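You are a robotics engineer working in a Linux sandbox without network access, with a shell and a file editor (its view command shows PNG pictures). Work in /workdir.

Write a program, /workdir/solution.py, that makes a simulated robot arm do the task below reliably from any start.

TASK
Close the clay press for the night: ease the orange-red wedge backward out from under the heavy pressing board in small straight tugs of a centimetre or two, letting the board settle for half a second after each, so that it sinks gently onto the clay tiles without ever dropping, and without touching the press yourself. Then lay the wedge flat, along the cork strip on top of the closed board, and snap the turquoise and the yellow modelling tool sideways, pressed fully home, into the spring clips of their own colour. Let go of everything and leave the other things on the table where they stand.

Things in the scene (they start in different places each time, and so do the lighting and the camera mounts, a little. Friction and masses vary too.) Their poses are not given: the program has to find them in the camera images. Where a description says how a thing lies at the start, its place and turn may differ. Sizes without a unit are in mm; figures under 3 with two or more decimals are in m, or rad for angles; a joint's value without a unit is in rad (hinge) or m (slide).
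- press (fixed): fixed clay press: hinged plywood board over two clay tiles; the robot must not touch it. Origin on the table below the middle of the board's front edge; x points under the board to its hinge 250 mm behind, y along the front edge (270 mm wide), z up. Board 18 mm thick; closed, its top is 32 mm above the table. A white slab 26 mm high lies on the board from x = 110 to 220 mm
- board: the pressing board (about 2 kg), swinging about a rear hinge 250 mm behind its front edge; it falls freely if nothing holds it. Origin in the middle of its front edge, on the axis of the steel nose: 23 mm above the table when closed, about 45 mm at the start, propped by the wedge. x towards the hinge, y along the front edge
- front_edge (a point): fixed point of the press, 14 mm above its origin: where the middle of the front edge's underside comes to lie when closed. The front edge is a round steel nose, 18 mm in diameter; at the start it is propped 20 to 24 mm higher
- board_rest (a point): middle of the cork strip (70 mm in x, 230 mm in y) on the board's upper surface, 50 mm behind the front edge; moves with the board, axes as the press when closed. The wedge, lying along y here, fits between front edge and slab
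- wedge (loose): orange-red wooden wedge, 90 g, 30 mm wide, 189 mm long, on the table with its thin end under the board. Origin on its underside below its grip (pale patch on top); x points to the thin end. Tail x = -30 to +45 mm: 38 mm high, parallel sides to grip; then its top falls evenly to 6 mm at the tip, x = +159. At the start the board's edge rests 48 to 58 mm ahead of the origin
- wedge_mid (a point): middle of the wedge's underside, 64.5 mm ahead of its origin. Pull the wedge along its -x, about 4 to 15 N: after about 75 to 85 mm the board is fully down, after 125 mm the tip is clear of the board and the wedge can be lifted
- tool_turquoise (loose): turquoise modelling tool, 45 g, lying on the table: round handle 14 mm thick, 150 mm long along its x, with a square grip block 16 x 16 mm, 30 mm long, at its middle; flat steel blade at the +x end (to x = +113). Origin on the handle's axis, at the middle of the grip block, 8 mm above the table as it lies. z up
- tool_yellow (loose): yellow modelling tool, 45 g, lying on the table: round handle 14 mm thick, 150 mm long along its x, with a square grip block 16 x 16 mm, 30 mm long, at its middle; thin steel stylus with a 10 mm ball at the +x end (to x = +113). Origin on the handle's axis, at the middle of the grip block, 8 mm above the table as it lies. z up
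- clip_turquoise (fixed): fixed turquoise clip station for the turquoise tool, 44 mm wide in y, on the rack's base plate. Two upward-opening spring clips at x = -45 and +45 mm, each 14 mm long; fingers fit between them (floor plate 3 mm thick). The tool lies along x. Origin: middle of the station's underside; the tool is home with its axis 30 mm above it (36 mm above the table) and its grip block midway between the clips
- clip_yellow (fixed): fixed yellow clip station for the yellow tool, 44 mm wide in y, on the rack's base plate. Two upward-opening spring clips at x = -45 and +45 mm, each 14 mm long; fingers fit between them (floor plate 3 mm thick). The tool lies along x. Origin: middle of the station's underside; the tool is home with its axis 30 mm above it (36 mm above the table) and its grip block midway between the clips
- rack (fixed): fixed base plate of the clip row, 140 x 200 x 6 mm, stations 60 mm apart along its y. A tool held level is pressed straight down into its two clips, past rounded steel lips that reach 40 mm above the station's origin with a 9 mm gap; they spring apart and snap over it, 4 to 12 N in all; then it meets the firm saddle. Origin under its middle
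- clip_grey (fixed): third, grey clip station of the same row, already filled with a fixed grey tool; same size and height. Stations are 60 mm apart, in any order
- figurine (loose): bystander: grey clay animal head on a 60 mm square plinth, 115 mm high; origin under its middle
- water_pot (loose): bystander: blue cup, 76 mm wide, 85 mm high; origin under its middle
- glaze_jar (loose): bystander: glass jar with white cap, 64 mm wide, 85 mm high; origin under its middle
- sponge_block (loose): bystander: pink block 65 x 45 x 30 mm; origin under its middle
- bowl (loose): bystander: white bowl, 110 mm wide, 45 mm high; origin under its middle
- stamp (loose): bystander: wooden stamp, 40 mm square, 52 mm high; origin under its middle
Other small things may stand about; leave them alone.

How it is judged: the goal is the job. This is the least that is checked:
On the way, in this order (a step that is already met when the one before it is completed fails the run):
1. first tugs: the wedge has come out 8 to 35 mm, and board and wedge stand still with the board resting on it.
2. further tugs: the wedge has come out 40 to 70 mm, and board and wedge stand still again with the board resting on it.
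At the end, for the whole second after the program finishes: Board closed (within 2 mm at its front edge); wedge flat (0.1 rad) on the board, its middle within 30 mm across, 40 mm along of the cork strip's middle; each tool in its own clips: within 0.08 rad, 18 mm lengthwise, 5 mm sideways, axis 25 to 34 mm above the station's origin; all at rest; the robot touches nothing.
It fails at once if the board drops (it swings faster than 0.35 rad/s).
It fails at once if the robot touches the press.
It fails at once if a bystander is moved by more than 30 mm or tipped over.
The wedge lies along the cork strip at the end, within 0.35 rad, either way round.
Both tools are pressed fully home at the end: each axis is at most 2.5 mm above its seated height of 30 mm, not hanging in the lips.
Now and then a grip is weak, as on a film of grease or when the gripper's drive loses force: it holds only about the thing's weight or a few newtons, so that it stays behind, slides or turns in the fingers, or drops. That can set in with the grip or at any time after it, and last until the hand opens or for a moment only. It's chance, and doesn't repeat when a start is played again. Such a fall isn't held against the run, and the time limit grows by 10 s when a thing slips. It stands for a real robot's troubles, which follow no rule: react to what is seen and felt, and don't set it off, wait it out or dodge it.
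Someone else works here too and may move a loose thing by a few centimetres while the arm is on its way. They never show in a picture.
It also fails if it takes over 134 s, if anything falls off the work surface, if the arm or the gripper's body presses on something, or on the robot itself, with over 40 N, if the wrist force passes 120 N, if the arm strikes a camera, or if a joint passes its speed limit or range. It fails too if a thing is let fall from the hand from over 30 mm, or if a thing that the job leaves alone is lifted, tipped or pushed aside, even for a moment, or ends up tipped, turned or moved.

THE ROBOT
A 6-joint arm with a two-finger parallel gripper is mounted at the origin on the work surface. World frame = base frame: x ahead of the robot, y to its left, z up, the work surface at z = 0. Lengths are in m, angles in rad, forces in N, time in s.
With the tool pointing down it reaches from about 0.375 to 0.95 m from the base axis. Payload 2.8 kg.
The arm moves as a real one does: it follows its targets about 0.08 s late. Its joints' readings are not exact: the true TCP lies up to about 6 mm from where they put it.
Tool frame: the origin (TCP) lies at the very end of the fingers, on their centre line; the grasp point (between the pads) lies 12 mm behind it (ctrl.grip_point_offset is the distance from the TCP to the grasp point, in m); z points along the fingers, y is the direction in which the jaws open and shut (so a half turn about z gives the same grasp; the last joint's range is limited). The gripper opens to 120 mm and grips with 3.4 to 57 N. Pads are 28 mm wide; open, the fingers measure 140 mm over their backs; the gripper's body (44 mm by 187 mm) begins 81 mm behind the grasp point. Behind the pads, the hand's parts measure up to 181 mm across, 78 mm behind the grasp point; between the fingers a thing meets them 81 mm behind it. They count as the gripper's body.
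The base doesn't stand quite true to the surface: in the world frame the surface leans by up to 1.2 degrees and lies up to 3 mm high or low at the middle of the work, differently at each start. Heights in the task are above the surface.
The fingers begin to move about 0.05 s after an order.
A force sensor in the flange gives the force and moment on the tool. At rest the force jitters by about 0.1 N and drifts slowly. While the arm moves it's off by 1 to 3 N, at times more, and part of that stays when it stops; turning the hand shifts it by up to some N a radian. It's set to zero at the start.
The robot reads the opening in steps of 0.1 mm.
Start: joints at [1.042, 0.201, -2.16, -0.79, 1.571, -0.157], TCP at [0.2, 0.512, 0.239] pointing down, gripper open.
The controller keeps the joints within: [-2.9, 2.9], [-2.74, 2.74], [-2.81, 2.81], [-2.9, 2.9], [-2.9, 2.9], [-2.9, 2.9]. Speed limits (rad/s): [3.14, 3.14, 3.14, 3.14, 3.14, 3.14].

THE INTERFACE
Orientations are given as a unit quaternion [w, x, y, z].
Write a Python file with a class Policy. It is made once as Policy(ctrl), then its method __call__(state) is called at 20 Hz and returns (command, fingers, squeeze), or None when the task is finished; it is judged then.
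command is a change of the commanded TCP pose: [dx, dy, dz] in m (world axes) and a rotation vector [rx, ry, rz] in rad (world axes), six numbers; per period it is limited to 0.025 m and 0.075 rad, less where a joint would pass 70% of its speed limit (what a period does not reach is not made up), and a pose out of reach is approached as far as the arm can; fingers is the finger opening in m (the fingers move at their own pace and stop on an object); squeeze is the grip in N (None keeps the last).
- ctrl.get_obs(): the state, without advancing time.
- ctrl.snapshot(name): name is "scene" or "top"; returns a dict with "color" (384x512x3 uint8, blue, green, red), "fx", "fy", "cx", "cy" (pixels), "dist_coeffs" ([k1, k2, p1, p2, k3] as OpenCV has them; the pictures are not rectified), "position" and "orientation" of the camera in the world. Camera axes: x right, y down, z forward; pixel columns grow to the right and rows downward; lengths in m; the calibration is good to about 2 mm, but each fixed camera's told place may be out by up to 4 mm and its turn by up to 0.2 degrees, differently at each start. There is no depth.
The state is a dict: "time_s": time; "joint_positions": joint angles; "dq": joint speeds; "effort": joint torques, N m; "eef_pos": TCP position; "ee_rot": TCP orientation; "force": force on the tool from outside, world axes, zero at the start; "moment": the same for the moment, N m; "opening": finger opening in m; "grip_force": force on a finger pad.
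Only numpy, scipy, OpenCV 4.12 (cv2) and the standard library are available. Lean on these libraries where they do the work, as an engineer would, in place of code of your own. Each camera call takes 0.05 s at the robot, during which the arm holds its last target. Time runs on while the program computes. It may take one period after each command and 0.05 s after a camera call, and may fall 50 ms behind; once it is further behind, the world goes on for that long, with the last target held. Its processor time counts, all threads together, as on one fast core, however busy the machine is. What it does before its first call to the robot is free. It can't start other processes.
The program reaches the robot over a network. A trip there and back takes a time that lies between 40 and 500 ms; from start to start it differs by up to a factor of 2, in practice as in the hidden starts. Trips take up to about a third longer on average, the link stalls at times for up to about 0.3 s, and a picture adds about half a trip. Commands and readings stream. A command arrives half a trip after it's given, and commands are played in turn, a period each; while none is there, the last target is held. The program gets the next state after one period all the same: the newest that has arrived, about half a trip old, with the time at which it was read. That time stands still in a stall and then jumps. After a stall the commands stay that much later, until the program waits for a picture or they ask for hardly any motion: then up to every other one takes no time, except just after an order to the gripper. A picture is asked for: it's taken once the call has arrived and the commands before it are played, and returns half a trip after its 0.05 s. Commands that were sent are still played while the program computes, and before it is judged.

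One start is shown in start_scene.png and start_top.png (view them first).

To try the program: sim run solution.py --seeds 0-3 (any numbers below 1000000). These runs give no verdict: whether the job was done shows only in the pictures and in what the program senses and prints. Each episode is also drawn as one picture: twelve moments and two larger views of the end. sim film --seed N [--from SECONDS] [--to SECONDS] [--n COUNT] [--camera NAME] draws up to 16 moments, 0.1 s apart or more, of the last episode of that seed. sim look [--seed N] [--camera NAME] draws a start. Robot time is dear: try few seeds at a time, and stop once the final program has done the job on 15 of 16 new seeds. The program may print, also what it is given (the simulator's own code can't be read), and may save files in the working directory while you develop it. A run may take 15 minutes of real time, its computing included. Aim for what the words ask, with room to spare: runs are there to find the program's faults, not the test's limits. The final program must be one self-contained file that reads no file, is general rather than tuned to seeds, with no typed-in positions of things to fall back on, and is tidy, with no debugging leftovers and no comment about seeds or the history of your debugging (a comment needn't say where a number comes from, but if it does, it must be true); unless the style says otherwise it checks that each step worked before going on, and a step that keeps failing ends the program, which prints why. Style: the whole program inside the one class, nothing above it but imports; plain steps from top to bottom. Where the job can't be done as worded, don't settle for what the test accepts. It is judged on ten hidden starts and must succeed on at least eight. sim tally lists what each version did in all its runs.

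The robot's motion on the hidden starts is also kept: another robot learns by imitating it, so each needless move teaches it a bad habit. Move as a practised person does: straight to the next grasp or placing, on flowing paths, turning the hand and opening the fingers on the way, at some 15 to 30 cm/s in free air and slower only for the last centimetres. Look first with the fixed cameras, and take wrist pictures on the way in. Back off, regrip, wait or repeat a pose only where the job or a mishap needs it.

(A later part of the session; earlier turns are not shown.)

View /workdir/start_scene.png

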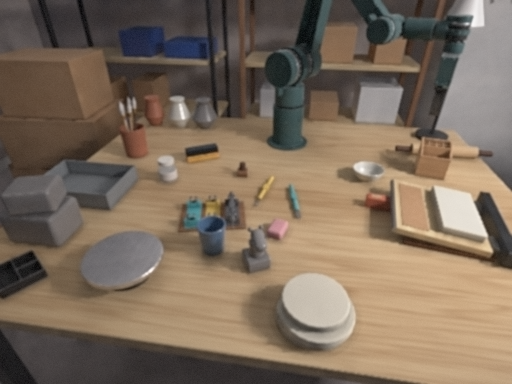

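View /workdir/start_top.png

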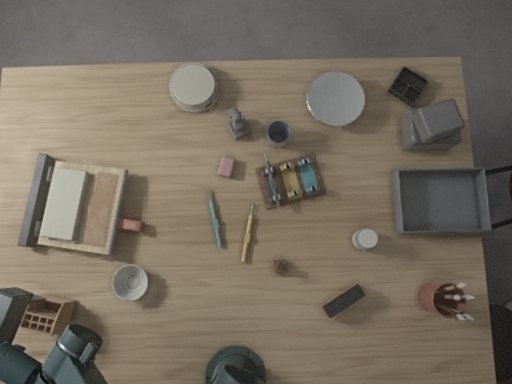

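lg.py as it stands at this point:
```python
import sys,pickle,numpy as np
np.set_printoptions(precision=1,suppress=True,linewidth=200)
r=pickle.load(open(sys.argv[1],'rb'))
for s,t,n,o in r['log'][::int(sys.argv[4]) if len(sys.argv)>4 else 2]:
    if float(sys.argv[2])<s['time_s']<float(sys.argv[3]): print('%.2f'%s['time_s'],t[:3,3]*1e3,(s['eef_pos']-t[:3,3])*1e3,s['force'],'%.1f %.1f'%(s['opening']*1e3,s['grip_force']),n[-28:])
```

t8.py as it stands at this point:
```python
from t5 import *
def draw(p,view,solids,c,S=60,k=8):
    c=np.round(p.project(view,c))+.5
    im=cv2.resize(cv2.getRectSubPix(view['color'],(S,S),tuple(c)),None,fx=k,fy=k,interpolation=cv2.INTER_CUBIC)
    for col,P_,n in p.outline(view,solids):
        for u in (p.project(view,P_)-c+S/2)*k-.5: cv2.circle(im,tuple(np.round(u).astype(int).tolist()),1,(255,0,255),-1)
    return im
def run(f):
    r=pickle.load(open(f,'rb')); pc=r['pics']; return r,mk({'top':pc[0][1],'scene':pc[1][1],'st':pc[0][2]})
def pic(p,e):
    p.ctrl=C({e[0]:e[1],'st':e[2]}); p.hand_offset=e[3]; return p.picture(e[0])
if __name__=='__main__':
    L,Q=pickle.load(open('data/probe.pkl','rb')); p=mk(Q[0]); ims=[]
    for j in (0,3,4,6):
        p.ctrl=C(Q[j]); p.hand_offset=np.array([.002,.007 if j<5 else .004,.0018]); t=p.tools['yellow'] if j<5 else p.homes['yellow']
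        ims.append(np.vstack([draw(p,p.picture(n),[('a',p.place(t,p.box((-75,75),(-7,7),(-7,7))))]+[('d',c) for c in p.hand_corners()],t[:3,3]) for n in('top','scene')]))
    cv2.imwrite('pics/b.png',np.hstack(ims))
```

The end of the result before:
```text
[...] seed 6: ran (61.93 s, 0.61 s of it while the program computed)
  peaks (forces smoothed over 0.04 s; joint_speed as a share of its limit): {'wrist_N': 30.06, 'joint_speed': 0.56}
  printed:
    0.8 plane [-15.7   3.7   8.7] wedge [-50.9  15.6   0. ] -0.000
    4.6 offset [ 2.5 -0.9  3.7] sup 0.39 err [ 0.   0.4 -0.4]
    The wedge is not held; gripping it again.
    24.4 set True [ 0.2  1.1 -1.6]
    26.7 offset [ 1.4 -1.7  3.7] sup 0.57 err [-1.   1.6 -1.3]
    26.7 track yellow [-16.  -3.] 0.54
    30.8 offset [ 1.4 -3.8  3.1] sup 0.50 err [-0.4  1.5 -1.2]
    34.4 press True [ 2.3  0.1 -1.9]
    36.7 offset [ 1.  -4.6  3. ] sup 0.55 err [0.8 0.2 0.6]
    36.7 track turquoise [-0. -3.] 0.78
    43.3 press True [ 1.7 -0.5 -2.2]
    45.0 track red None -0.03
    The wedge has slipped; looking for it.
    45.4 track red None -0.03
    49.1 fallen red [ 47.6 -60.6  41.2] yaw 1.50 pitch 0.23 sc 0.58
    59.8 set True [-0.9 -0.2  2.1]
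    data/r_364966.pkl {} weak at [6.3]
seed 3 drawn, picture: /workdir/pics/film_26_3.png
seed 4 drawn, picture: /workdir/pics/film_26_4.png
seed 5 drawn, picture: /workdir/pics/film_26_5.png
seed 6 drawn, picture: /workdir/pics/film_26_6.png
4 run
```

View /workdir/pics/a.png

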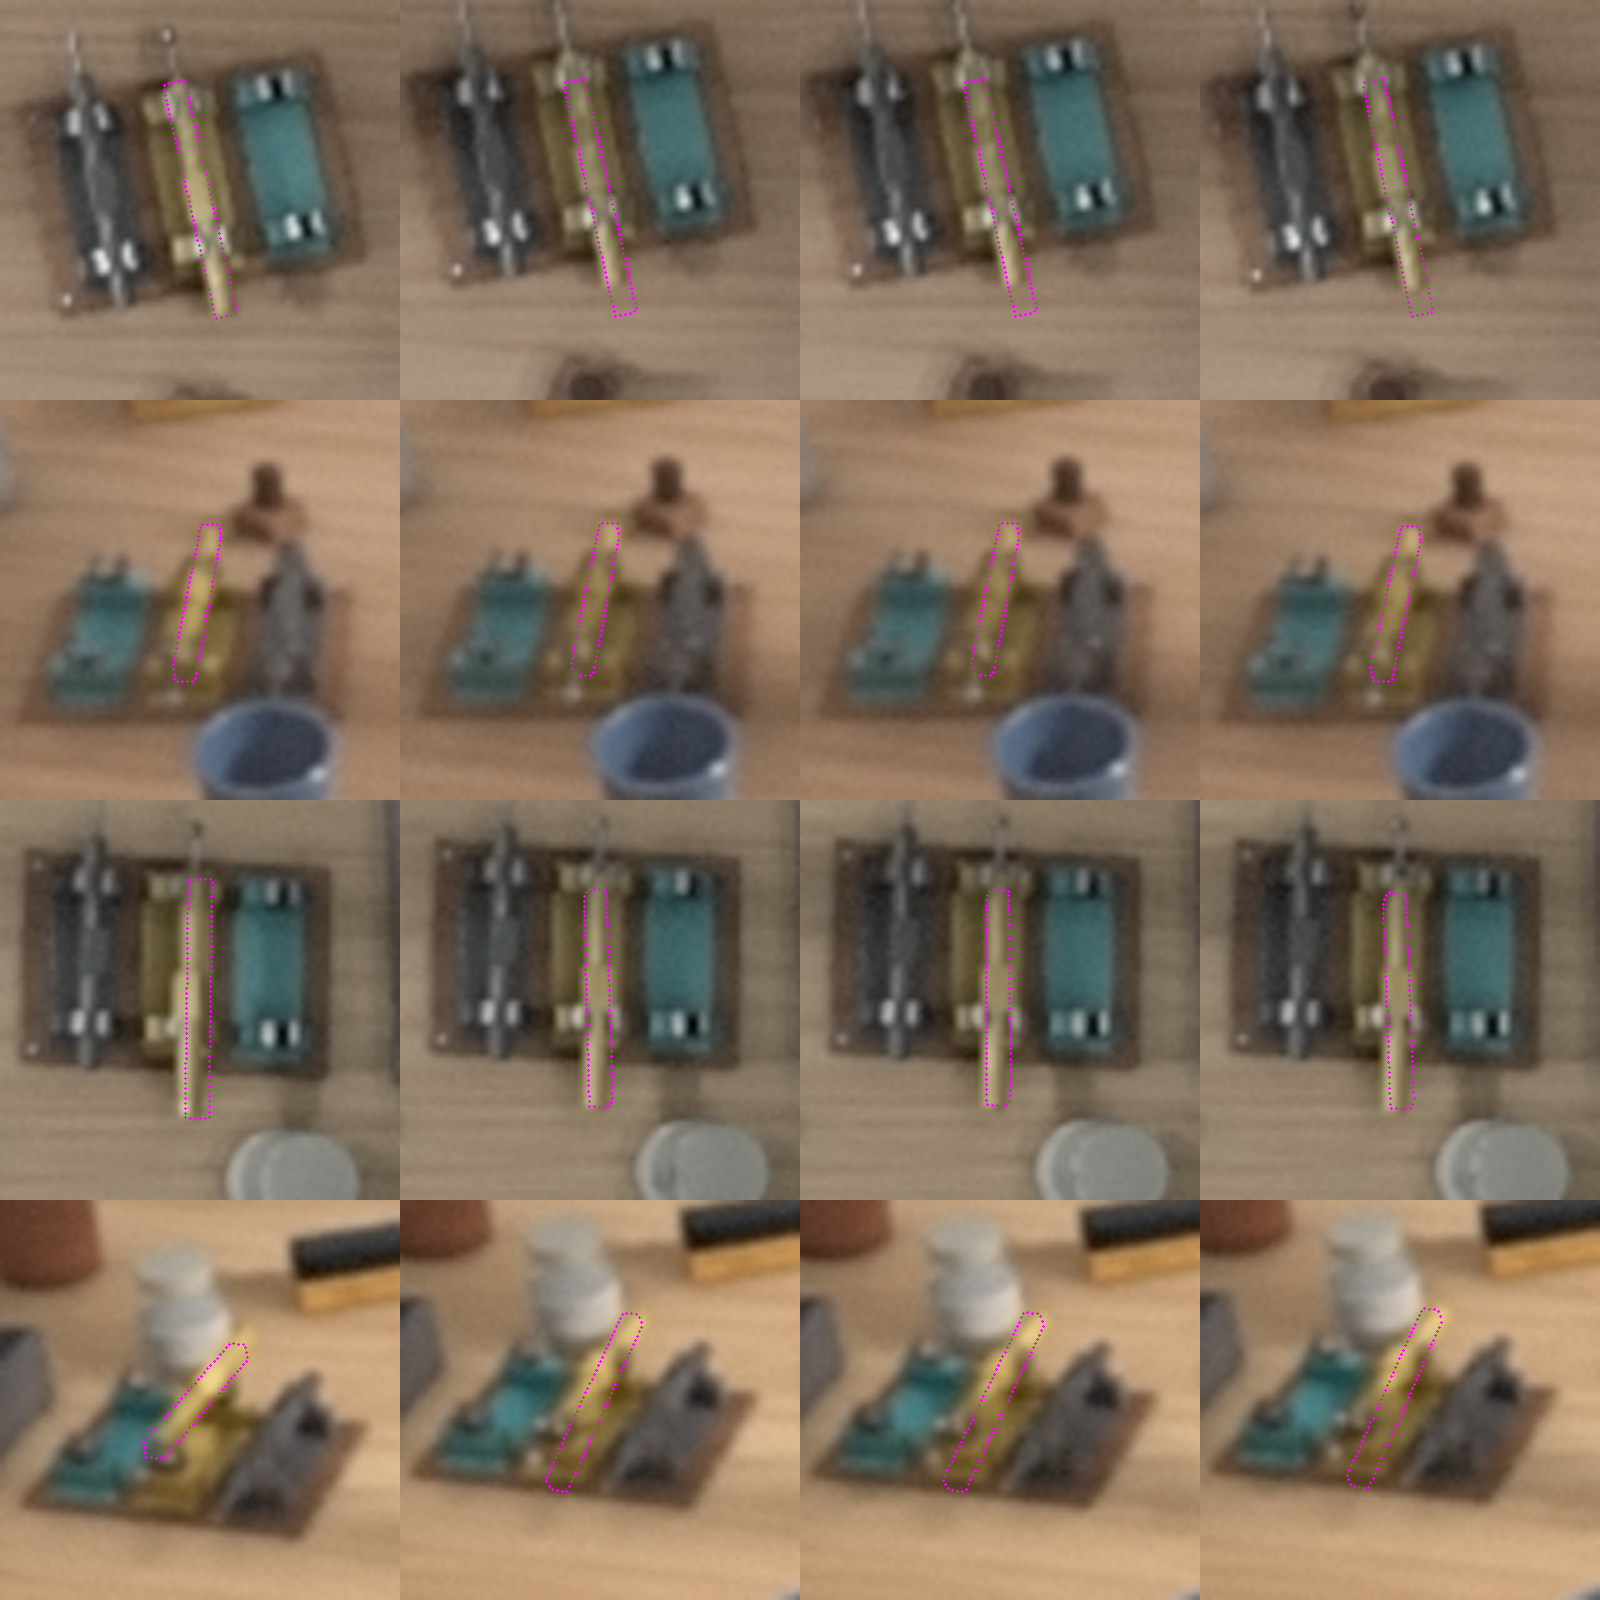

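```bash
cd /workdir; cp data/r_364966.pkl data/six.pkl; python3 lg.py data/r_325418.pkl 36.6 38.3;  python3 lg.py data/r_325418.pkl 39.8 42.8 3; python3 - <<'E'
from t8 import *
r,p=run('data/six.pkl'); ims=[]
for e in r['pics']:
    t=e[2]['time_s']
    if 26<t<27 or 44<t<45.2 or 48<t<50:
        v=pic(p,e); c=p.tools['yellow'][:3,3] if t<30 else p.place(p.press,np.array([.05,0,.04])); u=tuple(np.round(p.project(v,c))+.5)
        cr=lambda a:cv2.resize(cv2.getRectSubPix(a,(90,90),u),None,fx=5,fy=5,interpolation=cv2.INTER_CUBIC)
        ims.append(np.vstack([cr(v['color']),cr((np.dstack([v['grey']>.2,p.tint(v,'yellow'),p.tint(v,'red')])*255).astype(np.uint8)),cr(cv2.applyColorMap(np.clip(v['cork']*400+64,0,255).astype(np.uint8),cv2.COLORMAP_JET))]))
cv2.imwrite('pics/a.png',np.hstack(ims))
E
```

View /workdir/pics/a.png

View /workdir/pics/film_26_6.png

```text
36.66 [ 591.5 -114.2    3. ] [-0.4  2.7 20. ] [0.7 5.4 0.8] 38.0 0.0 stow_tool/pick_up_tool/grasp
36.77 [ 591.5 -114.2    3. ] [-0.3  2.5  8.7] [1.9 5.2 0.1] 38.0 0.0 stow_tool/pick_up_tool/grasp
36.85 [ 591.5 -114.2    3. ] [-0.7  1.8  2.8] [ 1.6  5.1 -0.7] 38.0 0.0 stow_tool/pick_up_tool/grasp
36.95 [ 591.5 -114.2    3. ] [-0.2  1.2 -0.1] [1.5 5.4 0.4] 38.0 0.0 stow_tool/pick_up_tool/grasp
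37.06 [ 591.5 -114.2    3. ] [-0.1  0.8 -0.6] [ 1.4  5.7 -0.6] 38.0 0.0 stow_tool/pick_up_tool/grasp
37.12 [ 591.5 -114.2    3. ] [ 0.2  0.6 -0.4] [ 1.5  4.8 -0.4] 33.3 0.0 stow_tool/pick_up_tool/grasp
37.27 [ 591.5 -114.2    3. ] [ 0.   0.5 -0.5] [ 1.   5.4 -0.5] 15.8 35.0 stow_tool/pick_up_tool/grasp
37.27 [ 591.5 -114.2    4.8] [ 0.   0.5 -2.3] [ 1.   5.4 -0.5] 15.8 35.0 w_tool/clip_tool/travel/move
37.27 [ 591.5 -114.2   17.7] [  0.    0.5 -15.1] [ 1.   5.4 -0.5] 15.8 35.0 w_tool/clip_tool/travel/move
37.56 [ 591.5 -114.2   39.4] [ -0.1   0.5 -37. ] [ 1.3  5.5 -0.9] 16.0 7.6 w_tool/clip_tool/travel/move
37.66 [ 591.5 -114.2   66.2] [ -0.1   0.5 -63.7] [ 1.1  5.7 -0.7] 16.0 7.6 w_tool/clip_tool/travel/move
37.77 [ 590.1 -116.8   93.8] [  1.3   3.1 -91.4] [ 1.6  5.5 -0.9] 16.0 7.6 w_tool/clip_tool/travel/move
37.87 [ 584.6 -127.2  118.5] [   6.7   13.5 -115.9] [ 1.4  5.2 -2.3] 16.0 7.6 w_tool/clip_tool/travel/move
37.96 [ 575.8 -143.9  136. ] [  16.4   29.9 -125.1] [ 1.2  6.2 -2.7] 16.0 7.6 w_tool/clip_tool/travel/move
38.07 [ 564.4 -165.5  142.5] [  29.7   50.8 -107.9] [ 1.3  4.1 -1.5] 16.0 7.6 w_tool/clip_tool/travel/move
38.16 [ 551.3 -190.2  142.7] [ 43.1  75.4 -83.6] [ 0.6  5.3 -1.3] 16.0 7.6 w_tool/clip_tool/travel/move
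38.24 [ 537.4 -216.4  142.9] [ 57.2 100.9 -59.7] [ 1.   6.8 -0.5] 16.0 7.6 w_tool/clip_tool/travel/move
39.83 [ 483.8 -318.    41.2] [ 1.5 -0.6 13. ] [-0.   4.6  0. ] 16.0 7.6 p_tool/press_down/press_down
39.98 [ 483.7 -318.1   38.5] [ 0.8  0.  11.8] [0.6 5.2 0.4] 16.0 7.6 p_tool/press_down/press_down
40.13 [ 483.7 -318.2   35.8] [ 0.5  0.6 10.8] [0.7 4.8 0.9] 16.0 7.6 p_tool/press_down/press_down
40.19 [ 483.7 -318.3   33.5] [ 0.3  0.9 11.7] [0.4 4.9 0.8] 16.0 7.6 p_tool/press_down/press_down
40.41 [ 483.6 -318.3   32.2] [0.7 2.  9.1] [0.6 9.  5.6] 15.9 35.0 p_tool/press_down/press_down
40.58 [ 483.6 -318.3   31.5] [-0.4  2.8  5.6] [1.4 8.4 4. ] 15.9 35.0 p_tool/press_down/press_down
40.74 [ 483.6 -318.3   30.9] [-1.5  2.9  2.2] [ 0.6  8.1 -0.3] 15.9 35.0 p_tool/press_down/press_down
40.89 [ 483.6 -318.3   30.3] [-1.3  2.6  0.7] [ 0.2  9.1 -1.9] 15.9 35.0 p_tool/press_down/press_down
41.02 [ 483.6 -318.3   29.7] [-1.1  2.5  0.5] [ 0.7 10.3 -1.6] 15.9 35.0 p_tool/press_down/press_down
41.22 [ 483.6 -318.3   29.1] [-1.1  2.3  0.2] [ 0.6  9.5 -2.6] 15.9 35.0 p_tool/press_down/press_down
41.34 [ 483.6 -318.3   28.5] [-1.2  2.2  0.3] [ 0.8  9.5 -2.8] 15.9 35.0 p_tool/press_down/press_down
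41.51 [ 483.6 -318.3   27.9] [-1.1  1.7  0.5] [ 0.5  9.6 -3.5] 15.9 35.0 p_tool/press_down/press_down
41.64 [ 483.5 -318.3   27.3] [-1.   1.5  0.9] [-0.7 10.2 -1.6] 15.9 35.0 p_tool/press_down/press_down
41.73 [ 483.5 -318.3   26.7] [-0.9  1.4  1.4] [-1.7 10.8  0.8] 15.9 35.0 p_tool/press_down/press_down
41.96 [ 483.5 -318.3   26.1] [-0.7  1.2  1.8] [-6.2 14.1  8.9] 15.9 35.0 p_tool/press_down/press_down
42.08 [ 483.5 -318.3   25.5] [-0.6  1.1  2.4] [-8.  15.9 13.2] 15.9 35.0 p_tool/press_down/press_down
42.27 [ 483.5 -318.3   24.9] [-0.5  1.   2.9] [-10.8  18.1  18.9] 15.9 35.0 p_tool/press_down/press_down
42.38 [ 483.  -317.3   26.8] [ 0.1 -0.1  1. ] [-12.4  19.7  22.8] 15.9 35.0 stow_tool/clip_tool/release
42.54 [ 483.  -317.3   26.8] [ 0.2 -0.3  0.9] [-13.6  21.2  26.8] 15.9 35.0 stow_tool/clip_tool/release
42.69 [ 483.  -317.3   26.8] [ 0.3 -0.6  0.8] [-15.1  21.9  31.1] 15.8 35.0 stow_tool/clip_tool/release
```

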